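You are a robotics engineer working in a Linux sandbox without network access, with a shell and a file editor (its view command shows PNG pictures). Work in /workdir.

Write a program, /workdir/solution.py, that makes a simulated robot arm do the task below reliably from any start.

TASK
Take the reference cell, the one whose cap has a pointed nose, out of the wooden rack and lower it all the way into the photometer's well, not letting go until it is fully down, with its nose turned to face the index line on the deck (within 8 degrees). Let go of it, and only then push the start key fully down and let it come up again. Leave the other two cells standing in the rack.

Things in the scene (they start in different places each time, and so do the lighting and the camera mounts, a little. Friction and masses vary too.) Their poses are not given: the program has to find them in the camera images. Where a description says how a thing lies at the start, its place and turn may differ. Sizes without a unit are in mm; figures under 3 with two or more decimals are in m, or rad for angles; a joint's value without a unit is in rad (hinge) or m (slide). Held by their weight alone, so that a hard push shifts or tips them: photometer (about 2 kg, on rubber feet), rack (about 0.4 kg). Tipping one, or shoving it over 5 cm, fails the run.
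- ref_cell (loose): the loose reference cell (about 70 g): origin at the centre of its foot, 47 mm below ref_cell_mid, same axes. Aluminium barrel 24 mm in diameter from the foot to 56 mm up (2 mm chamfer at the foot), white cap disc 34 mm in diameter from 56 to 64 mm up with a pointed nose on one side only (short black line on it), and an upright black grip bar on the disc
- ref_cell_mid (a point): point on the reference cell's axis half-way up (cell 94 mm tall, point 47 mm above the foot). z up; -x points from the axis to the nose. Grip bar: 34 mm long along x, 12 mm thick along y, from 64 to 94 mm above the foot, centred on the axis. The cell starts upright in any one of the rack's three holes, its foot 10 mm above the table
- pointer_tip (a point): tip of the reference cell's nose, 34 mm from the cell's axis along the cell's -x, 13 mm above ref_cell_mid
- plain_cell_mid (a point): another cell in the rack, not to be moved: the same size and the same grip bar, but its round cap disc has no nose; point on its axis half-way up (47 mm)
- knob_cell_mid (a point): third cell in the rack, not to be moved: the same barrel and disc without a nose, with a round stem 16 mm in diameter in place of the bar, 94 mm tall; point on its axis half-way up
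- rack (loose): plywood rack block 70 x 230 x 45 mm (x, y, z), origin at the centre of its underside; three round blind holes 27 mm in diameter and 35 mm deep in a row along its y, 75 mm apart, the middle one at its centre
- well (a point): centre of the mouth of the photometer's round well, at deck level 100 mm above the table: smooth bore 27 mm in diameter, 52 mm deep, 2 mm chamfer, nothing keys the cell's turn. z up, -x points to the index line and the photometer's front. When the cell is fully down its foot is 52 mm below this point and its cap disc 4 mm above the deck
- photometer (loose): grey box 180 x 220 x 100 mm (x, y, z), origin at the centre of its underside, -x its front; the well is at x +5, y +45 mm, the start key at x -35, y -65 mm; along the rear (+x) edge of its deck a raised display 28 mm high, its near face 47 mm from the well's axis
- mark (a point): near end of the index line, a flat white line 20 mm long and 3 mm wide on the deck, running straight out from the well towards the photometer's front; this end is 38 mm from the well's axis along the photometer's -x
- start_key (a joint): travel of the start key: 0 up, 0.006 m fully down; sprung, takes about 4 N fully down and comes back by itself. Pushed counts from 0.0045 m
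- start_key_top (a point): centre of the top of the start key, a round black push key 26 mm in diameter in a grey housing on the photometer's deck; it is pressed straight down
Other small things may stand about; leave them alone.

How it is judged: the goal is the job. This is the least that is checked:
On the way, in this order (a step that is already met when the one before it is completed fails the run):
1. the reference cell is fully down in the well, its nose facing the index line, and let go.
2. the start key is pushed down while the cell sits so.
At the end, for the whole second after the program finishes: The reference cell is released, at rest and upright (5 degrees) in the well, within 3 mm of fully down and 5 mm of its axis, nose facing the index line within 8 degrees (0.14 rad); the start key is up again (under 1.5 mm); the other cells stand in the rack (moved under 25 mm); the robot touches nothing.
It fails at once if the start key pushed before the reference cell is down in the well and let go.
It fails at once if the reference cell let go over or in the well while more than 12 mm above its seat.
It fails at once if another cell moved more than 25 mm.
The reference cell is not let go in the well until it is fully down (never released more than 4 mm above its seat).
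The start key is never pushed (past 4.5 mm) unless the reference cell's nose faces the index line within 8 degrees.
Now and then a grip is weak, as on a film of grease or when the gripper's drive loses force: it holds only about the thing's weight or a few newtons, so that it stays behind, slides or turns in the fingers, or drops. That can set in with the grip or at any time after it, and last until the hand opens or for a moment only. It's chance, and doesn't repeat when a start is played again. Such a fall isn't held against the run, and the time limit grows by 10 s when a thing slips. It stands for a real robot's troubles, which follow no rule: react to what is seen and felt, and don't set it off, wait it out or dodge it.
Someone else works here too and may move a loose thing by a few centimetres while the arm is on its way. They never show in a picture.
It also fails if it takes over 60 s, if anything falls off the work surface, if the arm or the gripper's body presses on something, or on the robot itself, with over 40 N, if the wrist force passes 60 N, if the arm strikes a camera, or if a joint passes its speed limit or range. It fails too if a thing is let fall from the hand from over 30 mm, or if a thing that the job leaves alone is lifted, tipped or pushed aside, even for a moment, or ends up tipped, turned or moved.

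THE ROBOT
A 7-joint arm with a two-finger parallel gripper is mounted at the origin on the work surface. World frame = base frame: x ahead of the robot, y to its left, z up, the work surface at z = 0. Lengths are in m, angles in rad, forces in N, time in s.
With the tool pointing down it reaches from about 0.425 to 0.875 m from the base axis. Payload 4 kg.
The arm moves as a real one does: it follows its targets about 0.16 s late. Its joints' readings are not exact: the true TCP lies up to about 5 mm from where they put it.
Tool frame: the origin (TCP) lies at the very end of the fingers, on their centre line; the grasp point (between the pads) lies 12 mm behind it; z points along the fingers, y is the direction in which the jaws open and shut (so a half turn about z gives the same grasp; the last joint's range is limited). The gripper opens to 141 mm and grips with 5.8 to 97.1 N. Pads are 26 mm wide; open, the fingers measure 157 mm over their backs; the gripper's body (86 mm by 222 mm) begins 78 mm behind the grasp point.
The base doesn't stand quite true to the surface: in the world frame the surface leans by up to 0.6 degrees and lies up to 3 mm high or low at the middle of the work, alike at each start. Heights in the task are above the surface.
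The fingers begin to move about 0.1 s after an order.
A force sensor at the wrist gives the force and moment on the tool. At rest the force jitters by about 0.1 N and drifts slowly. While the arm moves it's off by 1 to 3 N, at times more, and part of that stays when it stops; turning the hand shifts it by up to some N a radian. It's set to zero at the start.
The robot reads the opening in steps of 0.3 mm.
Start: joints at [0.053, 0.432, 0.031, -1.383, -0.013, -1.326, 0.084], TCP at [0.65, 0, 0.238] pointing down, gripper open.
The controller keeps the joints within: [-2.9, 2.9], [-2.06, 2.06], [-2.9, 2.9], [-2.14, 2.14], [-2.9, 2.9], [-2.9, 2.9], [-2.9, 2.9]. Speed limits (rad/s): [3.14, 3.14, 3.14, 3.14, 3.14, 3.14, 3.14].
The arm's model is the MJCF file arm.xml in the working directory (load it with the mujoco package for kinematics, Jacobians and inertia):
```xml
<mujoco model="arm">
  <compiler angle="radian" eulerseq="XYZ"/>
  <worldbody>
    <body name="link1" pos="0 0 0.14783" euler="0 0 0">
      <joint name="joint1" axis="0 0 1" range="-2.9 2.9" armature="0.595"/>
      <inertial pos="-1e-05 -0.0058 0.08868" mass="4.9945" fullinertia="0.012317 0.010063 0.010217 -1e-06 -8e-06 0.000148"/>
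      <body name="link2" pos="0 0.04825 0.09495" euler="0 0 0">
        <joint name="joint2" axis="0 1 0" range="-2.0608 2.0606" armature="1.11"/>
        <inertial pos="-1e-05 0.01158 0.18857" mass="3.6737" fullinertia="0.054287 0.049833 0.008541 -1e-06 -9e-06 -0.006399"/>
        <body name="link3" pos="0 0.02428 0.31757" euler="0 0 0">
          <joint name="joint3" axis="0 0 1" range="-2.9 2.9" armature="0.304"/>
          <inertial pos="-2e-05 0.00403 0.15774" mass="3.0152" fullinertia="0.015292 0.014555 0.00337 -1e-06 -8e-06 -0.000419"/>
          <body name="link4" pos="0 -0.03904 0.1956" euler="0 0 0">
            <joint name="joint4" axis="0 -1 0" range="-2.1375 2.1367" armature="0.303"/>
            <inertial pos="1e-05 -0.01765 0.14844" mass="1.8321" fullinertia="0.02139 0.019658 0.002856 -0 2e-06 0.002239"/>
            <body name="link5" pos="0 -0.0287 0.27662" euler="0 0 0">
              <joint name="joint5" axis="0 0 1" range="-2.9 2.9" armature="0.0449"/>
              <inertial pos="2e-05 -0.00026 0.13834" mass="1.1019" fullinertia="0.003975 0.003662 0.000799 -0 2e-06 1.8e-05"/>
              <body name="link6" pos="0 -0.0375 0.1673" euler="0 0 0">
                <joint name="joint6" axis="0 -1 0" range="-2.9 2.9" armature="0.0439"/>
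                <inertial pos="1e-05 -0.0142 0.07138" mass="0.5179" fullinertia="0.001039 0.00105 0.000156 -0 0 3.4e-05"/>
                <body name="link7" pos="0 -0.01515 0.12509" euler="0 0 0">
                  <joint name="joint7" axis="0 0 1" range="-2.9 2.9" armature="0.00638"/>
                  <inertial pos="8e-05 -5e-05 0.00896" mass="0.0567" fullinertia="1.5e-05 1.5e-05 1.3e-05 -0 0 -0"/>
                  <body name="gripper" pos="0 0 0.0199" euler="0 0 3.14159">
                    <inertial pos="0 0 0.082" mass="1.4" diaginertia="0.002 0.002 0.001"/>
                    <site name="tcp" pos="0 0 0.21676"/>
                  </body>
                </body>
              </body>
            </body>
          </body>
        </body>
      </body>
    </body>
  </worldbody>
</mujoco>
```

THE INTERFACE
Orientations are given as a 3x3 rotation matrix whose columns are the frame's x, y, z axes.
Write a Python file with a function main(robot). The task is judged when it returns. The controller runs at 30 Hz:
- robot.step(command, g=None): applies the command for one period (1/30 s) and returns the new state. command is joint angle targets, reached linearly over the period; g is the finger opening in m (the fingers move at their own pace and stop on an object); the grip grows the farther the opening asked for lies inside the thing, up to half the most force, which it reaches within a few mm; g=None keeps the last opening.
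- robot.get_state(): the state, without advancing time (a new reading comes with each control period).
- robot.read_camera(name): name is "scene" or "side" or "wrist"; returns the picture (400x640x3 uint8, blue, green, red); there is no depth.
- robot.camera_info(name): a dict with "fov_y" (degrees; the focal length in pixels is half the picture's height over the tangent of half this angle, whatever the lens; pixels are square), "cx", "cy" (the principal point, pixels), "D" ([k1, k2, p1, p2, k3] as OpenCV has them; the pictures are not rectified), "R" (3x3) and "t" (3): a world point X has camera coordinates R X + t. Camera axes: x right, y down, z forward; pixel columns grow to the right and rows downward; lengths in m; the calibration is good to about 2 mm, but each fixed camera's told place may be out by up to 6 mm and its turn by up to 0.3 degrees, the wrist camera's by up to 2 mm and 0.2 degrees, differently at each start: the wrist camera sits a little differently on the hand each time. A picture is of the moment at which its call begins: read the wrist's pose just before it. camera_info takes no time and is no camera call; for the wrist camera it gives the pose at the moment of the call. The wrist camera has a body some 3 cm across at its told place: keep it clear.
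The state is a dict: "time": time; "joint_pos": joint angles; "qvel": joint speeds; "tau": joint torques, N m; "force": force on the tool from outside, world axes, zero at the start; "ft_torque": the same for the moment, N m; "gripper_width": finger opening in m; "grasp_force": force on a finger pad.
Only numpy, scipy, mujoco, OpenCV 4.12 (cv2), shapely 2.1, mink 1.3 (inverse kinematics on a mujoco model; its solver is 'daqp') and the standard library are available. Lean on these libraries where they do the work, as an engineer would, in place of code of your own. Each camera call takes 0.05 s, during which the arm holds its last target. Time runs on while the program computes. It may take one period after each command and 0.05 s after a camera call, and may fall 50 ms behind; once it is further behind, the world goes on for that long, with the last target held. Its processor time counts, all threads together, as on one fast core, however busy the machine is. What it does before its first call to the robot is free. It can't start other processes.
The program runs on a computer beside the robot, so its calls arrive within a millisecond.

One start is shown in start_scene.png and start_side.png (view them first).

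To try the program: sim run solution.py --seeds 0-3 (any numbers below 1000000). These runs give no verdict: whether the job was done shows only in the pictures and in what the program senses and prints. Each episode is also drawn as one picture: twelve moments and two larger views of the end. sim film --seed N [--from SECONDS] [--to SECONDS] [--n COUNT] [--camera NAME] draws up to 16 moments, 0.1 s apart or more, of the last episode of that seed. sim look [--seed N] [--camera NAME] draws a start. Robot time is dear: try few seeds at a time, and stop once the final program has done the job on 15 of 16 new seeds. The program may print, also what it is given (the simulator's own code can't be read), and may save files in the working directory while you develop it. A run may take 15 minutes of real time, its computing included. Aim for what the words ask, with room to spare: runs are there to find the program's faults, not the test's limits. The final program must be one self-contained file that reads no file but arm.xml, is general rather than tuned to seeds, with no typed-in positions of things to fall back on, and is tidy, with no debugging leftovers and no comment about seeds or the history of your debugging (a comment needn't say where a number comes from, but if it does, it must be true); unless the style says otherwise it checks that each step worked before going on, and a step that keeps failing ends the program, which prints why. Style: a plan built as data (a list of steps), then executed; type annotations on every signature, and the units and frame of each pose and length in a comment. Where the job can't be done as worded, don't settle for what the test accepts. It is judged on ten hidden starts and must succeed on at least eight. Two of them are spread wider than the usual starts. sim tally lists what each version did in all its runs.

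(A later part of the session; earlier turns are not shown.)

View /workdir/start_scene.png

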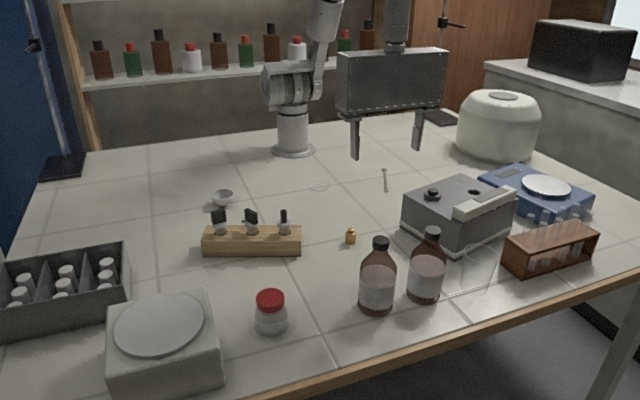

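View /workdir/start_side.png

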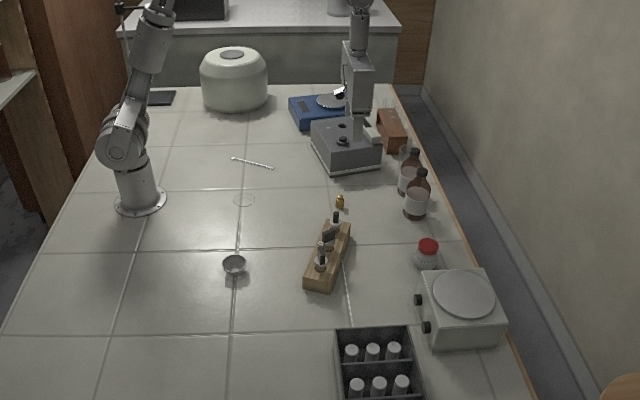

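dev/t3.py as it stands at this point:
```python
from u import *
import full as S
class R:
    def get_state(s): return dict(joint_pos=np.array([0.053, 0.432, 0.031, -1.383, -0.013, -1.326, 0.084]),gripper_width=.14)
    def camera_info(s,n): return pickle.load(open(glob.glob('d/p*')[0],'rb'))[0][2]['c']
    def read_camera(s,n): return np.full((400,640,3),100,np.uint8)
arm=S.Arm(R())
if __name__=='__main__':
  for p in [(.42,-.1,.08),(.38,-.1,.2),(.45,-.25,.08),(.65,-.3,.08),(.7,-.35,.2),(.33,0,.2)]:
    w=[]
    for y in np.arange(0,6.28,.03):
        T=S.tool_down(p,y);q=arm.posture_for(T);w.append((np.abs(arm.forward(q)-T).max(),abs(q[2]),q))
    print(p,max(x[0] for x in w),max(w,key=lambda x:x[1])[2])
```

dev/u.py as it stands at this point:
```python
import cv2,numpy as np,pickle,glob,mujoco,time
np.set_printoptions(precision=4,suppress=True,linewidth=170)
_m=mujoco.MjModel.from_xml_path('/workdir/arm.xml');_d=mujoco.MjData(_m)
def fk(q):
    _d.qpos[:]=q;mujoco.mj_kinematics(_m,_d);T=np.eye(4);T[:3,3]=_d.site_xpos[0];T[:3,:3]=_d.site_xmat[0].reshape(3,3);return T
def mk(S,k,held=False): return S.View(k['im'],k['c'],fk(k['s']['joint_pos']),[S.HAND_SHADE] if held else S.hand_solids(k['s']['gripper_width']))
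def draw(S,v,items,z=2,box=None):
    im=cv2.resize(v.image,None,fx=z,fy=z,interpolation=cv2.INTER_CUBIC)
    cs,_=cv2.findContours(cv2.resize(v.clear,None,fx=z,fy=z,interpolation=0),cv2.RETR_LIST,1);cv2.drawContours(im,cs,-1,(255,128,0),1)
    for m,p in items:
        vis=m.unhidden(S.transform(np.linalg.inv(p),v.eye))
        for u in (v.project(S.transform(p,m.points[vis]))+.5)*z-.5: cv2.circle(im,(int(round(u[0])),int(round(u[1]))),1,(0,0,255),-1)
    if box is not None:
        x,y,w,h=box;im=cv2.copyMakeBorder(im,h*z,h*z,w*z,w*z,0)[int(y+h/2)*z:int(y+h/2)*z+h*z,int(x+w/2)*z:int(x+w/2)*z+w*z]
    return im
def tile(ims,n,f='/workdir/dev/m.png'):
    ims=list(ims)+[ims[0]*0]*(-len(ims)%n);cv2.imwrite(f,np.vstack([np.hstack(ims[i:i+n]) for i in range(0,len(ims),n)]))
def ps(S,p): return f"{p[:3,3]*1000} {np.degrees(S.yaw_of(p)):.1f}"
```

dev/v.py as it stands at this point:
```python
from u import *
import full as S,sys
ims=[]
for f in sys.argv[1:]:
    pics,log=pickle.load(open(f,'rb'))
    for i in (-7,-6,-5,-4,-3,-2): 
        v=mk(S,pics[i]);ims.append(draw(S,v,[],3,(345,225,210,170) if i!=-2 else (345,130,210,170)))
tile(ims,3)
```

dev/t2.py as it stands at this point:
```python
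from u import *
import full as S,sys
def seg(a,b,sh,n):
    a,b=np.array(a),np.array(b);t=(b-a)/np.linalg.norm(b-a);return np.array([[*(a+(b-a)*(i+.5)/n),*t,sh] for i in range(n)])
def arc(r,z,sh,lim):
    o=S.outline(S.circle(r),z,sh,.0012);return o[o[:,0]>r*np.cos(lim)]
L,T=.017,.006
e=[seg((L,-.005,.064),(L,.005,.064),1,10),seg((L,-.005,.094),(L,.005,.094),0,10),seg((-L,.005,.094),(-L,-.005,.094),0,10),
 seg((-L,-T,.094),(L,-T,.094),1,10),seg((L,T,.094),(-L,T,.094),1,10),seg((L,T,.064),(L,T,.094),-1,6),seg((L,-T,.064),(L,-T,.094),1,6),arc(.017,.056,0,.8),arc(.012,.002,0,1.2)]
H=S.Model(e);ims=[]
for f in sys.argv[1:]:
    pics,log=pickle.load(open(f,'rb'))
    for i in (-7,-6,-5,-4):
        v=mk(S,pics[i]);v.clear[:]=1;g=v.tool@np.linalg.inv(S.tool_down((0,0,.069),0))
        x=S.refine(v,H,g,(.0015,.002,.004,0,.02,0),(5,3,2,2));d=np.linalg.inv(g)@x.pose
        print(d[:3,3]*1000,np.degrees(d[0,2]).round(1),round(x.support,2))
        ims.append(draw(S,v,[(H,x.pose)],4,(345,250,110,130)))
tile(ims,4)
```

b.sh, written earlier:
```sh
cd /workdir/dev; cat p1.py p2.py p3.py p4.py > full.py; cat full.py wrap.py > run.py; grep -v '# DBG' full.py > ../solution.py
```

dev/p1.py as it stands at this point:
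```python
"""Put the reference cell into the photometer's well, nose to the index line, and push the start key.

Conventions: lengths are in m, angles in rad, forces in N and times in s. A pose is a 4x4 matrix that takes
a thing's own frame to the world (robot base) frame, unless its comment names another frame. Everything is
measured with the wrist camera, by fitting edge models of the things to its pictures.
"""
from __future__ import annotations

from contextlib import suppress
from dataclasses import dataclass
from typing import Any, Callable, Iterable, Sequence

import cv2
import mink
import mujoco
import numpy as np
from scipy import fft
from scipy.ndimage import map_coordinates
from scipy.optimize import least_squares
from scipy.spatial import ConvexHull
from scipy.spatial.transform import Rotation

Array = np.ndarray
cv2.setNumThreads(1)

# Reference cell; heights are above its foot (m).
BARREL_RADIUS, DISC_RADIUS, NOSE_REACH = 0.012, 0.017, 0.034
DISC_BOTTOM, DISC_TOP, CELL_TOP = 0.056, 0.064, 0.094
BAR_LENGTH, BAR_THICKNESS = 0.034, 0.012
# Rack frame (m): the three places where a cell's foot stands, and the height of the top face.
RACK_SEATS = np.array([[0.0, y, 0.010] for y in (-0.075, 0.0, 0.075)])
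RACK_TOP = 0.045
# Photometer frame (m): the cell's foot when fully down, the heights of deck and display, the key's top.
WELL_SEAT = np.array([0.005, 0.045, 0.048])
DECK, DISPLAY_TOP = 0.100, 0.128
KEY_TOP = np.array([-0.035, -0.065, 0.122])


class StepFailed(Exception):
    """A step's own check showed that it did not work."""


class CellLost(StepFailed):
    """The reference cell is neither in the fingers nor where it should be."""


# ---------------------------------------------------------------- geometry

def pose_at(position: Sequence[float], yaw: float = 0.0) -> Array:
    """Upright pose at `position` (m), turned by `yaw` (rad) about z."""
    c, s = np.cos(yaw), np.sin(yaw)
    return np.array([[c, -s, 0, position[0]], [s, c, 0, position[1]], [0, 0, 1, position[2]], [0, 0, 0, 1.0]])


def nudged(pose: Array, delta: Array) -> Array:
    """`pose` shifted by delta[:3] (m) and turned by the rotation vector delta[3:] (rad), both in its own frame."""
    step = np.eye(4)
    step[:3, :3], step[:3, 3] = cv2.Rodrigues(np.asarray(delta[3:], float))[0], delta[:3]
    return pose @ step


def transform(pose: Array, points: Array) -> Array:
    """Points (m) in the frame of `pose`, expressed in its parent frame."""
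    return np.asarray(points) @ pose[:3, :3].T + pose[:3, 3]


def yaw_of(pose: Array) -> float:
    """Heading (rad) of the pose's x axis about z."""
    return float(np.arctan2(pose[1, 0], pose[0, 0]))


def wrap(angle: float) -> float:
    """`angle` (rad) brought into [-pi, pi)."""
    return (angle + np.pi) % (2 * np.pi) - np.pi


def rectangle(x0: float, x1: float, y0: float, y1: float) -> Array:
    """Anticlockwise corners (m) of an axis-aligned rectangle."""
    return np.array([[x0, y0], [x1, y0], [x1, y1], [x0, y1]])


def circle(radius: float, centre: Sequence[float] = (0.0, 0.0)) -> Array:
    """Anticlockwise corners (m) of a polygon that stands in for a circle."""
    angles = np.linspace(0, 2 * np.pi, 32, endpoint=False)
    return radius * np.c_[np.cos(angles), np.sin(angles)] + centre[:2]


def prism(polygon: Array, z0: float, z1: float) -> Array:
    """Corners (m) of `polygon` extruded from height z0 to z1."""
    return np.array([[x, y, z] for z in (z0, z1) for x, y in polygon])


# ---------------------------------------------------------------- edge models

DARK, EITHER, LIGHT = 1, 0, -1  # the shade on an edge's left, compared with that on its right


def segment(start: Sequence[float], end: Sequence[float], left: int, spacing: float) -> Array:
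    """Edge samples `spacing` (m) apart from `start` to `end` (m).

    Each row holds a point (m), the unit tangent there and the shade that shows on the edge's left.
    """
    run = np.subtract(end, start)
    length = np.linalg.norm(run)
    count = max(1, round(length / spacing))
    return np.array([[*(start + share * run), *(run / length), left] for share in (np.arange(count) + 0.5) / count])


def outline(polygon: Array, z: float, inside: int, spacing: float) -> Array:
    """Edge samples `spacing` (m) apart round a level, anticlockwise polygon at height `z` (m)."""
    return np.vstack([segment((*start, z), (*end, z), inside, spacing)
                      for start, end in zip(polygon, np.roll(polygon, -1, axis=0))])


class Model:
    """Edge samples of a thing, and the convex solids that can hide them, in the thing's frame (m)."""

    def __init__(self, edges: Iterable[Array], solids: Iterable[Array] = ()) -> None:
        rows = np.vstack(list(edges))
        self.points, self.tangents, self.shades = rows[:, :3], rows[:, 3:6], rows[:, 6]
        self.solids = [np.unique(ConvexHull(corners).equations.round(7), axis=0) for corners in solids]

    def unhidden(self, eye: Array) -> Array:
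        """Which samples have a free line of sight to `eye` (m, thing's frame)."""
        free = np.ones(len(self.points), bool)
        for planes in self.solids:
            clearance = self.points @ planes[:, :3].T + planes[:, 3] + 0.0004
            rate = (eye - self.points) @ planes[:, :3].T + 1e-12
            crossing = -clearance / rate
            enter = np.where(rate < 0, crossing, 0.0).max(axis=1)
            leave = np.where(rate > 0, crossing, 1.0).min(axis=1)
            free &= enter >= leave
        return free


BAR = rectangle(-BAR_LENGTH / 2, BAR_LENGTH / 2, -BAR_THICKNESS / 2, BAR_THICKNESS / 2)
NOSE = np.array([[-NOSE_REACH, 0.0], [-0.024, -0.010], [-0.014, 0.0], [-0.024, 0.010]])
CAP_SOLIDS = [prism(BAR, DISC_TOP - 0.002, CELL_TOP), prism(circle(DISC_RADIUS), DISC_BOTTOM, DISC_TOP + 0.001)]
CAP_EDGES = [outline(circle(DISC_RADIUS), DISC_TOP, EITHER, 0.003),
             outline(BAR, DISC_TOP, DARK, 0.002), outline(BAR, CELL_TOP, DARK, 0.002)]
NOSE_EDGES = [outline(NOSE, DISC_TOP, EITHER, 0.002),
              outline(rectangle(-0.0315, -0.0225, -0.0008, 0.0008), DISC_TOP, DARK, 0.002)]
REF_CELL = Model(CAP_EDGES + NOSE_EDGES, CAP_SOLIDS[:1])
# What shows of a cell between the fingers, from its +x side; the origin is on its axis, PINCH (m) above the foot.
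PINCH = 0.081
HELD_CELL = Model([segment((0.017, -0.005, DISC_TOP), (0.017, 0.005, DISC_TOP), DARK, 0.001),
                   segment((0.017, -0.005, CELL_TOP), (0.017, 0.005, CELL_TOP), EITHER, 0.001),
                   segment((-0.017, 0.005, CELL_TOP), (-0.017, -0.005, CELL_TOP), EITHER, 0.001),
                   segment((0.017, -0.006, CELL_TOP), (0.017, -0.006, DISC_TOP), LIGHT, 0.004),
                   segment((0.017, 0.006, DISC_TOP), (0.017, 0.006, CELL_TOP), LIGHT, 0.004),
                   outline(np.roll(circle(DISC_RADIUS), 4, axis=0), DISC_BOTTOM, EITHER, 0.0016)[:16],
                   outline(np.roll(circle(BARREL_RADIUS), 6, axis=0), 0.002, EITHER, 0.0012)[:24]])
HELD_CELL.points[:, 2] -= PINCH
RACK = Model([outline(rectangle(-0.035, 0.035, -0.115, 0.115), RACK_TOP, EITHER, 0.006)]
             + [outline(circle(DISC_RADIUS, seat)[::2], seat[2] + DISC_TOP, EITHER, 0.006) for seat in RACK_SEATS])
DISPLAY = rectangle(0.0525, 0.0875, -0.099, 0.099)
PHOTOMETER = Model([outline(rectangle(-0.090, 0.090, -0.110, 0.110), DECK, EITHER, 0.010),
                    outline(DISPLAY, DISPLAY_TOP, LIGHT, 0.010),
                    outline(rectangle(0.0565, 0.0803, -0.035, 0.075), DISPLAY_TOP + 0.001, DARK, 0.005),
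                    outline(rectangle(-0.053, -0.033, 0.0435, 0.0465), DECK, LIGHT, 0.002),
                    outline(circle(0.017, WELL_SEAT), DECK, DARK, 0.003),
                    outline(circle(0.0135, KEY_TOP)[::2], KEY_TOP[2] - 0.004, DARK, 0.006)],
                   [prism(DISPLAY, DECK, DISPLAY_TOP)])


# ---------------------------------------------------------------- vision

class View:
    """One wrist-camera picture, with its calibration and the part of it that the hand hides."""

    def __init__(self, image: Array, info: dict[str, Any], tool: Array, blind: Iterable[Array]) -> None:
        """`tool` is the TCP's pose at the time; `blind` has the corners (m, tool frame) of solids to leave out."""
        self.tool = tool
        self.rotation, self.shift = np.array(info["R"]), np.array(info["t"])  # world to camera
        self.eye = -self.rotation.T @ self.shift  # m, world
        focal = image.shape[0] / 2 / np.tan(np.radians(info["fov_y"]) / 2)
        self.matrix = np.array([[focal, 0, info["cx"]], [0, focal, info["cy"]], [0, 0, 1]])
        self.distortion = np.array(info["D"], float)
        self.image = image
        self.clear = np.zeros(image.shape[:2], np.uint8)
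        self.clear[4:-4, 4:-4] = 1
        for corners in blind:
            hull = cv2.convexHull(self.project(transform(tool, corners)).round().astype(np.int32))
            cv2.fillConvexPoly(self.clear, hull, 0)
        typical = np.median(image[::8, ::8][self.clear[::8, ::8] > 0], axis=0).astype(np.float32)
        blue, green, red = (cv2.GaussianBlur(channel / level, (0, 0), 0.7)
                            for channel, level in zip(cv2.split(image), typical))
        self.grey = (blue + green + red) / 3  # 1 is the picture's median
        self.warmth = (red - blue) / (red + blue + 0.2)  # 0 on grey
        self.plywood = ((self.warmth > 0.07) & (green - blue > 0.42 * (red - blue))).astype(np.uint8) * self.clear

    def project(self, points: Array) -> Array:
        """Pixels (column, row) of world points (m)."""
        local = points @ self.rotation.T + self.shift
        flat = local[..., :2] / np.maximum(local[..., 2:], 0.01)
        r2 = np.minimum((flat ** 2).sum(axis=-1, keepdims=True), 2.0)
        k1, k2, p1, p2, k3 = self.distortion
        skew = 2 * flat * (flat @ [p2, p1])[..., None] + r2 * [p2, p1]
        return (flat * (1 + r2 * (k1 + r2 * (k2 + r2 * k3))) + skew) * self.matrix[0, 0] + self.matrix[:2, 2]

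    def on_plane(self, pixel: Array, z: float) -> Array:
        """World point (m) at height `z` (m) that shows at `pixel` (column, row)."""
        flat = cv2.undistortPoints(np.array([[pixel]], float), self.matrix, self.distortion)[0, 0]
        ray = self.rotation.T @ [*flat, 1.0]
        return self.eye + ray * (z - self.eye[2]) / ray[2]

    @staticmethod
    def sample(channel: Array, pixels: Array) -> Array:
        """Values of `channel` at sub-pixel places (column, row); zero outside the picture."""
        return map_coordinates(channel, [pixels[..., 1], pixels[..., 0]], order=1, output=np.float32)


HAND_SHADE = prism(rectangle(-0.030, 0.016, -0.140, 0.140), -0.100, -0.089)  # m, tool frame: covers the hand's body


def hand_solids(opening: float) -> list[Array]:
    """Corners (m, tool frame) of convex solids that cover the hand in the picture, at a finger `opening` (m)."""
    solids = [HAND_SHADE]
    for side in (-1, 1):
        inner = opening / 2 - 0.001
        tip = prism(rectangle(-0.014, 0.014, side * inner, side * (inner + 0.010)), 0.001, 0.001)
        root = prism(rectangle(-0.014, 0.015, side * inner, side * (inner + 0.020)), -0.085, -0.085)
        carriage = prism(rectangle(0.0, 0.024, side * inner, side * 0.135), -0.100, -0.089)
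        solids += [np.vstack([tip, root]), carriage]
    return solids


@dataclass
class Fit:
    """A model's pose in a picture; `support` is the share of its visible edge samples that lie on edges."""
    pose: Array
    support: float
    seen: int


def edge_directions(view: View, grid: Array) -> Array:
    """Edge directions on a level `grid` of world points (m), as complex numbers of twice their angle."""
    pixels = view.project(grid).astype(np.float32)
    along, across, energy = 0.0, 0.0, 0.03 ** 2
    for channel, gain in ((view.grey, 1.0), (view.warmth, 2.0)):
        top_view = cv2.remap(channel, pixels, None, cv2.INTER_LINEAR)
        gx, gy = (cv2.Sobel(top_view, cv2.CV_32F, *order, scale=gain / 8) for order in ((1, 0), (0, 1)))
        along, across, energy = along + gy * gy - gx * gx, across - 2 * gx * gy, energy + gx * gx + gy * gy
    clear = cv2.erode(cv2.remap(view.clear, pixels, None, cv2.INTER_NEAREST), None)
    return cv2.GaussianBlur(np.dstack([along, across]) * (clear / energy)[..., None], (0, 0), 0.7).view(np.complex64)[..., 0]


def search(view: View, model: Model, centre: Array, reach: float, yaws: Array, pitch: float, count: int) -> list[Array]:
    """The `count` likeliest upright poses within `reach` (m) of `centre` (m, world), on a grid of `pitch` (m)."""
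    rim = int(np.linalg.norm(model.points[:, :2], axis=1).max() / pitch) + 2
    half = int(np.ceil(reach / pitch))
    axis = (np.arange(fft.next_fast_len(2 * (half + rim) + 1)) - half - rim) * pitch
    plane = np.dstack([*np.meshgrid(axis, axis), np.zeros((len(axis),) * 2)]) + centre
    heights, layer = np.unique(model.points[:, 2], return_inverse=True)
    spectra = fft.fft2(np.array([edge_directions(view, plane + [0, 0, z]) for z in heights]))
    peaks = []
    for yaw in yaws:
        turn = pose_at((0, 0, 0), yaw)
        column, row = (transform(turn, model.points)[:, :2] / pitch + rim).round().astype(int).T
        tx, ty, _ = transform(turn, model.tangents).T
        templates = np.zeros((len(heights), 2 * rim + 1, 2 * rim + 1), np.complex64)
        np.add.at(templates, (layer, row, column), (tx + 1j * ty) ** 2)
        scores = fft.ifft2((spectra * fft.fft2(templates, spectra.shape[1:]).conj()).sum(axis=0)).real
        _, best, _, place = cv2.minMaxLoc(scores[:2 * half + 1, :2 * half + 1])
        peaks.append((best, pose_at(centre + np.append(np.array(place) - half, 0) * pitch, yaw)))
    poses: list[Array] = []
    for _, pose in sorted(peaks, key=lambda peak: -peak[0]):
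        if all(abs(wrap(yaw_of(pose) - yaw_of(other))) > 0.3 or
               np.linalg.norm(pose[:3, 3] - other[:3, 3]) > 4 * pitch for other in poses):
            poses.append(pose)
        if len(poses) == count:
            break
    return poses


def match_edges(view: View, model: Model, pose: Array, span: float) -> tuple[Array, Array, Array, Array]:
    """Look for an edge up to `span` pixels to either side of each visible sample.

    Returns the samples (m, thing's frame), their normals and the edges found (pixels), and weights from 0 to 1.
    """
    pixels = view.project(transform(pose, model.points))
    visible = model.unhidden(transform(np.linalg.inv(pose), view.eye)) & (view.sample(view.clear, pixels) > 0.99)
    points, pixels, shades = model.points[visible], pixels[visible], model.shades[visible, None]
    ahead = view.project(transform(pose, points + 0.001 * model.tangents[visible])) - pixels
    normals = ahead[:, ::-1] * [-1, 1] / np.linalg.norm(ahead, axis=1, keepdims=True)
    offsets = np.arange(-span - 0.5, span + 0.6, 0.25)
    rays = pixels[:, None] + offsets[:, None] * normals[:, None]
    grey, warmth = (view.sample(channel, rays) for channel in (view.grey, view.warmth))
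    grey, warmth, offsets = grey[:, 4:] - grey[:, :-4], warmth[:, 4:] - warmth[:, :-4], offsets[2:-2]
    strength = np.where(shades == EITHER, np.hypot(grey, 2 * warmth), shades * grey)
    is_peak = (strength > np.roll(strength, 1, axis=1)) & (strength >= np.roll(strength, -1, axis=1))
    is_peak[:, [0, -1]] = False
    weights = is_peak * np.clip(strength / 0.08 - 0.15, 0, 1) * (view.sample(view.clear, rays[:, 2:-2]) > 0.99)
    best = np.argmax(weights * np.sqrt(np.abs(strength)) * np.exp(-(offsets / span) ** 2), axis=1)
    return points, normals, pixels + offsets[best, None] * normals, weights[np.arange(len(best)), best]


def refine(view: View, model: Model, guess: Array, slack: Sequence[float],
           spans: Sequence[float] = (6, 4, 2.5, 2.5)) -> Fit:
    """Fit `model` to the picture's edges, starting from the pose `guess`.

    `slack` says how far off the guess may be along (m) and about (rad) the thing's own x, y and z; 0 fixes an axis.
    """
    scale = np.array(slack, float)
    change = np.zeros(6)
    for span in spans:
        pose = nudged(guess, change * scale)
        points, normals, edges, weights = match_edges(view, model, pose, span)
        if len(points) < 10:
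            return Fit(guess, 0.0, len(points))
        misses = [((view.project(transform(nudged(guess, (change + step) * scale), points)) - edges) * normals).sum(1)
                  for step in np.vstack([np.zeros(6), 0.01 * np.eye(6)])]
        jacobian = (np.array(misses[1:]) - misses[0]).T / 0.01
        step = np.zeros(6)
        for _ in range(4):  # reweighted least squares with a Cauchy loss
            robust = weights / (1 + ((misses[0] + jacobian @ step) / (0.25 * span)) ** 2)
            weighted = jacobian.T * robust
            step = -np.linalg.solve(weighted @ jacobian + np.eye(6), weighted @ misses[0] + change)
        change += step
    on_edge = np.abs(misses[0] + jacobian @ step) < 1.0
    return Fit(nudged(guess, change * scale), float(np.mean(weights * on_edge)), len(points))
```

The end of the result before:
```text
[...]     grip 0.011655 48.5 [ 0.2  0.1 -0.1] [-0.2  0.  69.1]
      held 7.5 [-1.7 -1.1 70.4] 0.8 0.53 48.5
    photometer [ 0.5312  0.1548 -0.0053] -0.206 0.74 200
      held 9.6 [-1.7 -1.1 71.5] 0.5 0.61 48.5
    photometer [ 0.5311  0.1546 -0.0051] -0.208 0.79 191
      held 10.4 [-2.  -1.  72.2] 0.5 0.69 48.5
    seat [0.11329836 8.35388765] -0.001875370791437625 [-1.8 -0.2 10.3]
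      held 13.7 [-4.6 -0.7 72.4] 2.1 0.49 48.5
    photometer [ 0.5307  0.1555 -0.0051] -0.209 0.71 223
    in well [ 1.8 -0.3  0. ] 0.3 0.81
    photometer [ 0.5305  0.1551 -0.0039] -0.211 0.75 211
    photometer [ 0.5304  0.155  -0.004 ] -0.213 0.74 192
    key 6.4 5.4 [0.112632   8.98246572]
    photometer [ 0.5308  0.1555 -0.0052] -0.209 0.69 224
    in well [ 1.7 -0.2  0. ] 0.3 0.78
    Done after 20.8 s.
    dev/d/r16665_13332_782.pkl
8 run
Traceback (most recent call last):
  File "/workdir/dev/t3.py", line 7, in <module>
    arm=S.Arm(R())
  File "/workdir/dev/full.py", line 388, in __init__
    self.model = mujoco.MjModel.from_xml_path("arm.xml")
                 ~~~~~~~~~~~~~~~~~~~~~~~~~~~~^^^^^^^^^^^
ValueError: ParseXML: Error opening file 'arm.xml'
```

```bash
cd /workdir/dev; ln -sf ../arm.xml .; python t3.py; cat > v.py <<'E'
from u import *
import full as S,sys
rows=[]
for f in sorted(glob.glob('d/r166*')):
    pics,log=pickle.load(open(f,'rb'))
    h=[k for k in pics if abs(k['s']['gripper_width']-.012)<.002]
    if h: rows.append([cv2.resize(h[i]['im'][180:320,305:385],None,fx=3.3,fy=3.3,interpolation=2) for i in (0,2,4,5)])
tile([r[i] for i in range(4) for r in rows],len(rows))
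E
python v.py
```

View /workdir/dev/m.png

```text
(0.42, -0.1, 0.08) 0.050059986814535586 [ 0.4594  0.4114 -0.7112 -1.9919  0.3511 -0.8617  2.84  ]
(0.38, -0.1, 0.2) 0.23395252859487664 [ 0.888   0.3763 -1.2196 -1.8869  0.3878 -1.1492  2.84  ]
(0.45, -0.25, 0.08) 1.6379476210518952e-06 [-1.0307  0.2847  0.7512 -2.0597 -0.25   -0.8867 -2.84  ]
(0.65, -0.3, 0.08) 1.8809747451899886e-07 [-0.791   0.6368  0.6582 -1.5161 -0.4137 -1.131  -2.84  ]
(0.7, -0.35, 0.2) 6.223117716142035e-07 [-0.8597  0.7018  0.8635 -1.1713 -0.5152 -1.4812 -2.84  ]
(0.33, 0, 0.2) 0.0001837472794319072 [ 1.374   0.5315 -1.5558 -1.9868  0.5729 -1.2075  2.6385]
```

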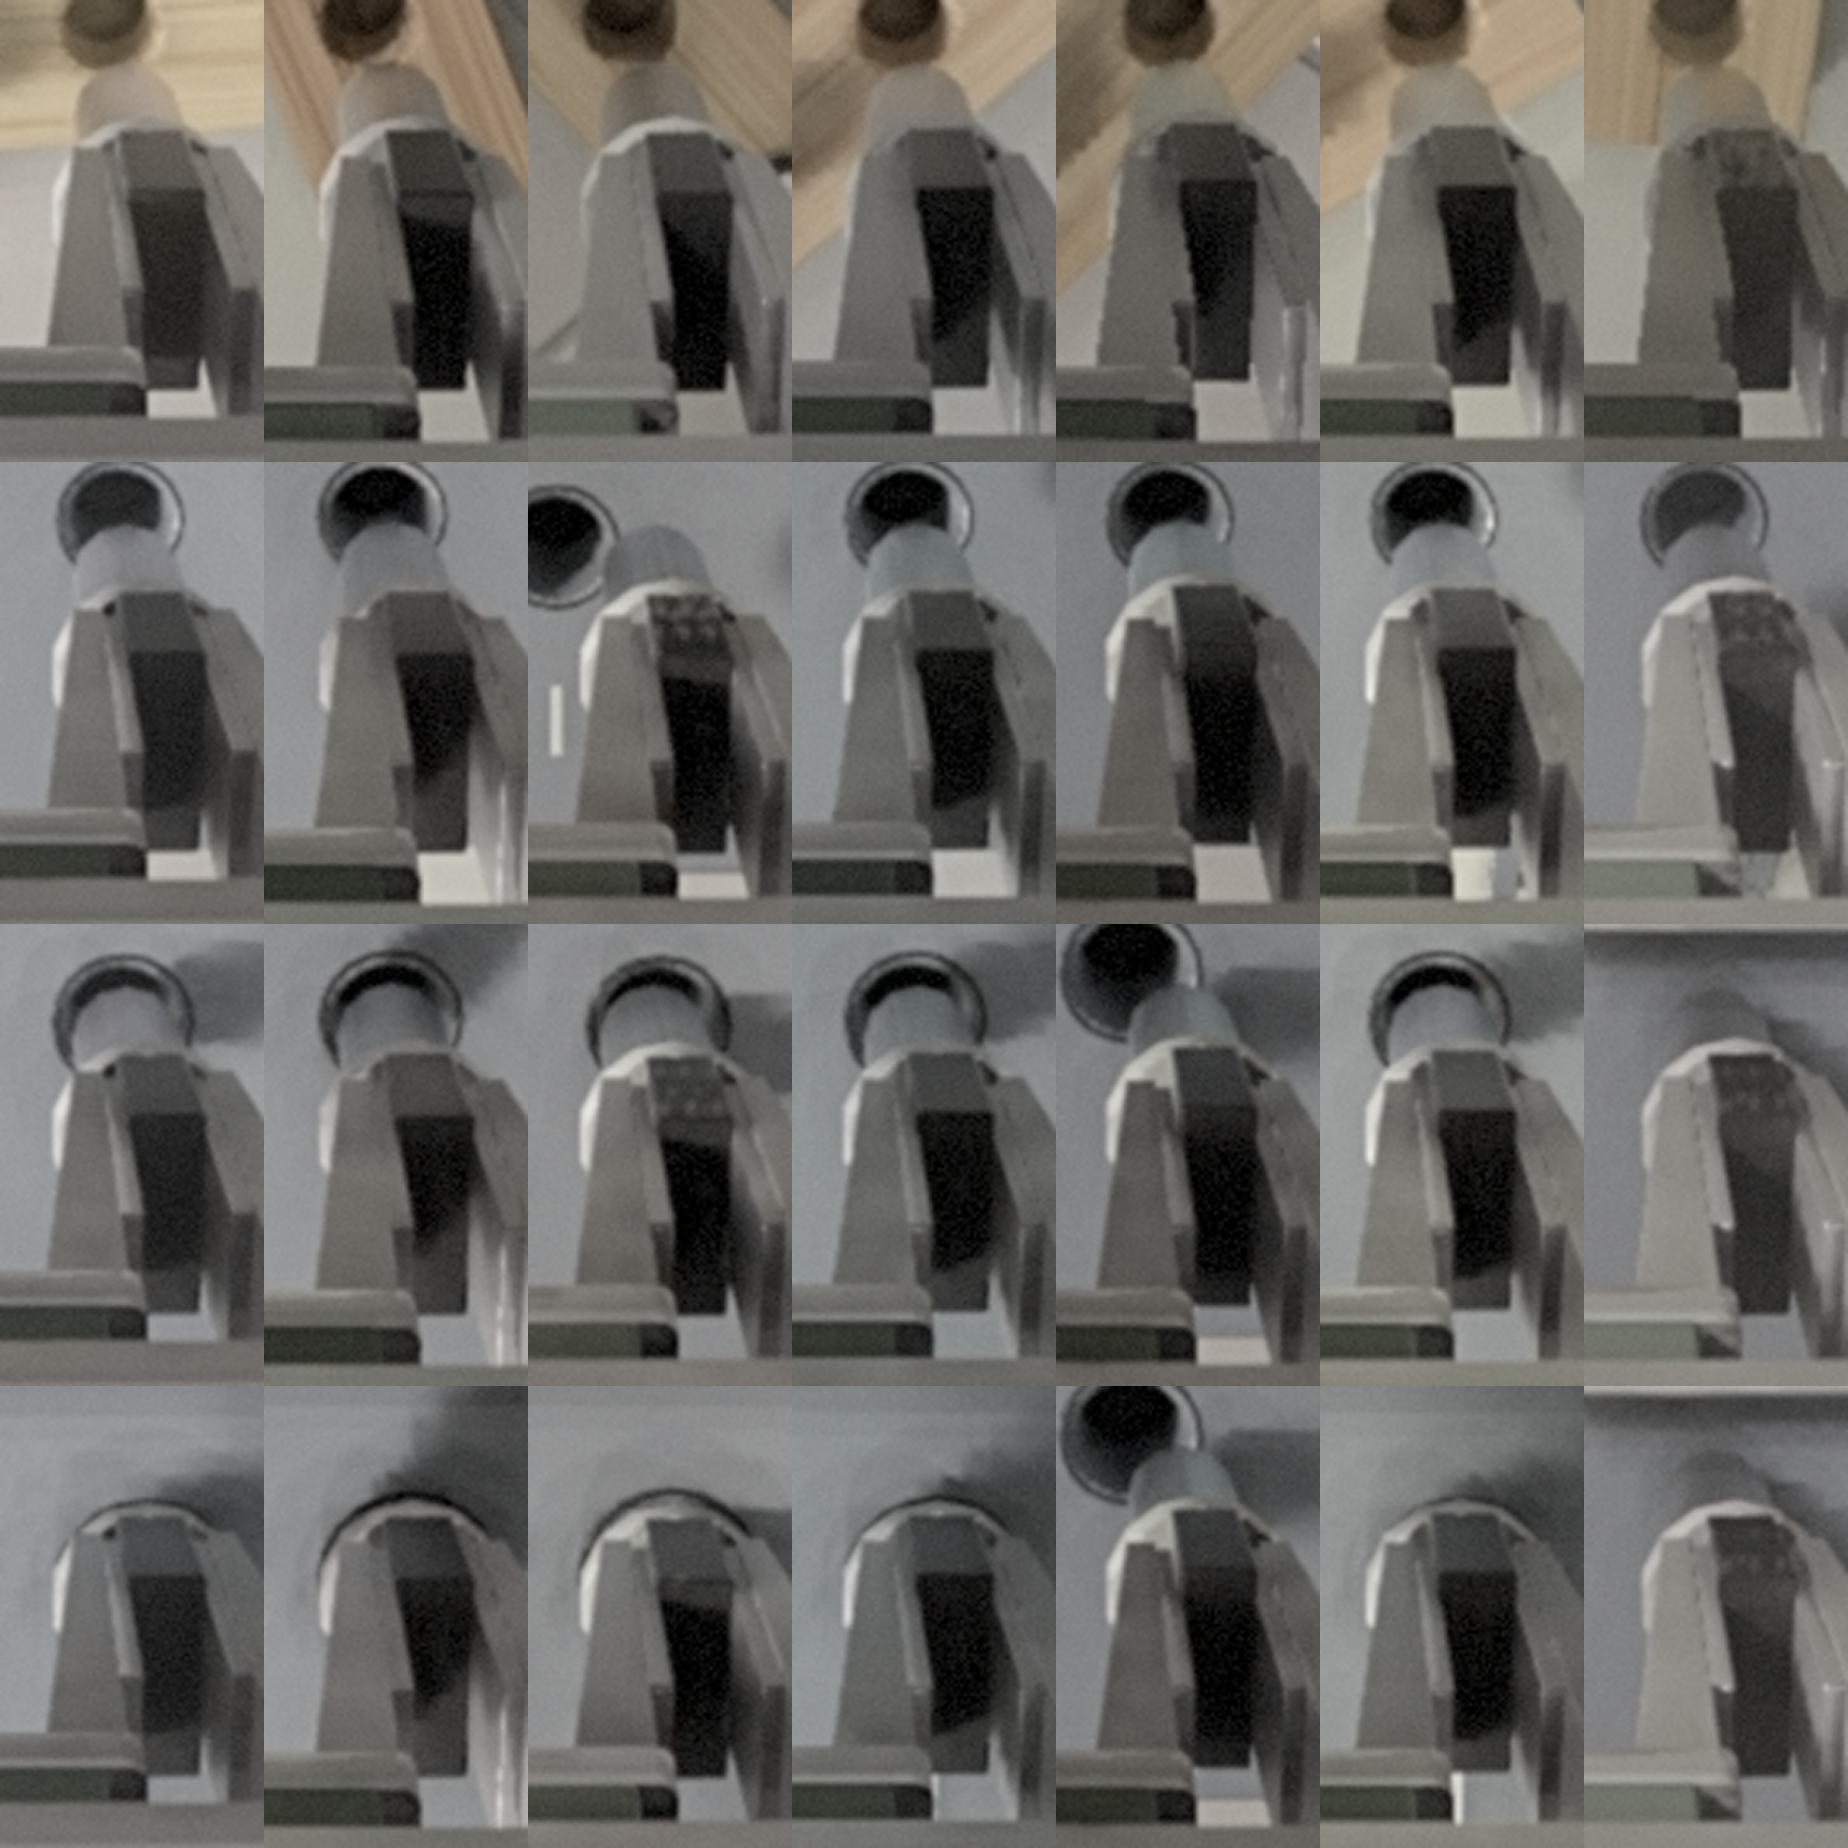

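```bash
cd /workdir/dev; python - <<'E'
s=open('p1.py').read()
a=s.index("HELD_CELL = Model");b=s.index("RACK = Model")
s=s[:a]+'''BAR_FOOT, BAR_HEAD = DISC_TOP - PINCH, CELL_TOP - PINCH
HELD_EDGES = [segment((0.017, -0.005, BAR_FOOT), (0.017, 0.005, BAR_FOOT), DARK, 0.0007),
              segment((-0.017, 0.005, BAR_HEAD), (-0.017, -0.001, BAR_HEAD), DARK, 0.0005),
              segment((0.017, -0.006, BAR_HEAD), (0.017, -0.006, BAR_FOOT), LIGHT, 0.006),
              segment((0.017, 0.006, BAR_FOOT), (0.017, 0.006, BAR_HEAD), LIGHT, 0.006)]
HELD_BAR = Model(HELD_EDGES)
HELD_CELL = Model([*HELD_EDGES, outline(np.roll(circle(BARREL_RADIUS), 5, axis=0), 0.002 - PINCH, LIGHT, 0.003)[:10]])
'''+s[b:]
open('p1.py','w').write(s)
E
sh b.sh; cat > t2.py <<'E'
from u import *
import full as S,sys
for f in sorted(glob.glob('d/r16[36]*')):
    pics,log=pickle.load(open(f,'rb'));ref=None;out=[]
    for k in [k for k in pics if abs(k['s']['gripper_width']-.012)<.002][:7]:
        v=mk(S,k,True)
        if ref is None:
            g=v.tool@S.POINT_DOWN@S.pose_at((0,0,S.PINCH-.069));x=S.refine(v,S.HELD_BAR,g,(.001,.002,.003,0,0,0),(4,3,2,2));ref=np.linalg.inv(v.tool)@x.pose;print((np.linalg.inv(g)@x.pose)[:3,3]*1000,round(x.support,2));continue
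        g=v.tool@ref;x=S.refine(v,S.HELD_BAR,g,(0,0,.01,0,.1,0),(5,3,2,2));d=np.linalg.inv(g)@x.pose
        y=S.refine(v,S.HELD_CELL,x.pose,(0.0005,0,.01,0,.1,0),(4,3,2,2));e=np.linalg.inv(g)@y.pose
        out.append(f"{d[2,3]*1000:.1f}/{np.degrees(d[0,2]):.1f}/{x.support:.2f} ({e[2,3]*1000:.1f}/{np.degrees(e[0,2]):.1f})")
    print('    ',*out,sep='  ')
E
python t2.py
```

```text
[-1.0823 -1.4847 -2.2058] 0.68
      -0.6/1.4/0.70 (-0.7/1.7)  -0.4/3.1/0.67 (-0.4/3.3)  -0.2/3.2/0.67 (-0.3/3.0)  0.1/2.4/0.67 (0.1/2.4)
[ 0.1046 -0.2483 -0.2492] 0.43
      -2.3/3.6/0.58 (-2.3/3.7)  -1.6/2.5/0.60 (-2.1/0.2)  -1.6/2.4/0.60 (-2.3/0.2)  -1.6/2.6/0.61 (-1.6/2.8)
[-0.5405  0.6563  1.5335] 0.57
      0.4/-0.4/0.66 (0.1/0.2)  0.2/-0.3/0.67 (-0.1/0.4)  0.2/-0.2/0.66 (1.3/-1.9)  0.1/-0.1/0.62 (0.2/-0.3)
    
[-1.0867  0.4516 -0.1967] 0.44
      -1.4/4.3/0.60 (-1.4/4.6)  -1.6/3.3/0.59 (-1.7/0.4)  -1.5/3.6/0.58 (-1.4/3.5)  -1.3/4.1/0.58 (-1.4/4.1)  -1.4/4.5/0.57 (-1.3/4.4)
[-1.3251  0.1515 -0.9068] 0.49
      -1.2/2.1/0.54 (-1.0/-0.3)  -1.1/2.3/0.55 (-1.0/-0.2)  -0.6/1.4/0.54 (-1.0/-0.4)  -0.6/1.2/0.53 (-1.1/-0.3)  -0.4/3.2/0.55 (-0.3/3.3)
[-1.4768 -0.1445  0.194 ] 0.42
      0.3/0.3/0.62 (0.9/-0.8)  0.3/0.3/0.62 (1.0/-1.0)  0.4/0.2/0.62 (0.5/-0.5)  0.4/0.2/0.61 (0.5/-0.5)  0.3/0.4/0.60 (0.3/0.5)  0.4/0.2/0.61 (0.5/-0.5)
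[-1.8088 -0.18   -3.1323] 0.69
      -0.8/2.7/0.70 (-1.1/0.1)  -0.2/1.8/0.71 (-0.9/0.1)  -0.3/2.0/0.70 (-1.1/0.2)  -0.1/1.7/0.71 (-1.0/0.1)  -0.3/2.1/0.70 (-0.2/2.2)
[-1.1377  0.0088 -4.4753] 0.65
      0.2/0.9/0.70 (0.1/0.4)  0.2/0.7/0.70 (0.1/0.3)  0.1/1.0/0.70 (0.1/0.6)  0.1/1.1/0.69 (0.1/0.6)  0.2/0.9/0.67 (-0.1/0.6)  0.1/1.1/0.68 (-0.1/0.4)
[-1.4641  0.7448 -3.5579] 0.68
      -0.1/1.2/0.71 (-0.5/0.1)  -0.1/1.2/0.71 (-0.7/0.3)  -0.1/1.2/0.69 (-0.7/0.2)  -0.1/1.2/0.70 (-0.4/0.2)  0.2/3.1/0.69 (0.2/3.1)
[-1.0438 -0.3899 -0.1088] 0.38
      -1.5/2.9/0.60 (-1.9/0.4)  -1.6/2.9/0.61 (-2.6/0.5)  -1.5/3.4/0.59 (-1.5/3.9)  -1.3/3.4/0.58 (-1.4/3.5)  -1.2/4.1/0.59 (-1.3/4.0)  -0.8/2.6/0.58 (-0.9/2.9)
```

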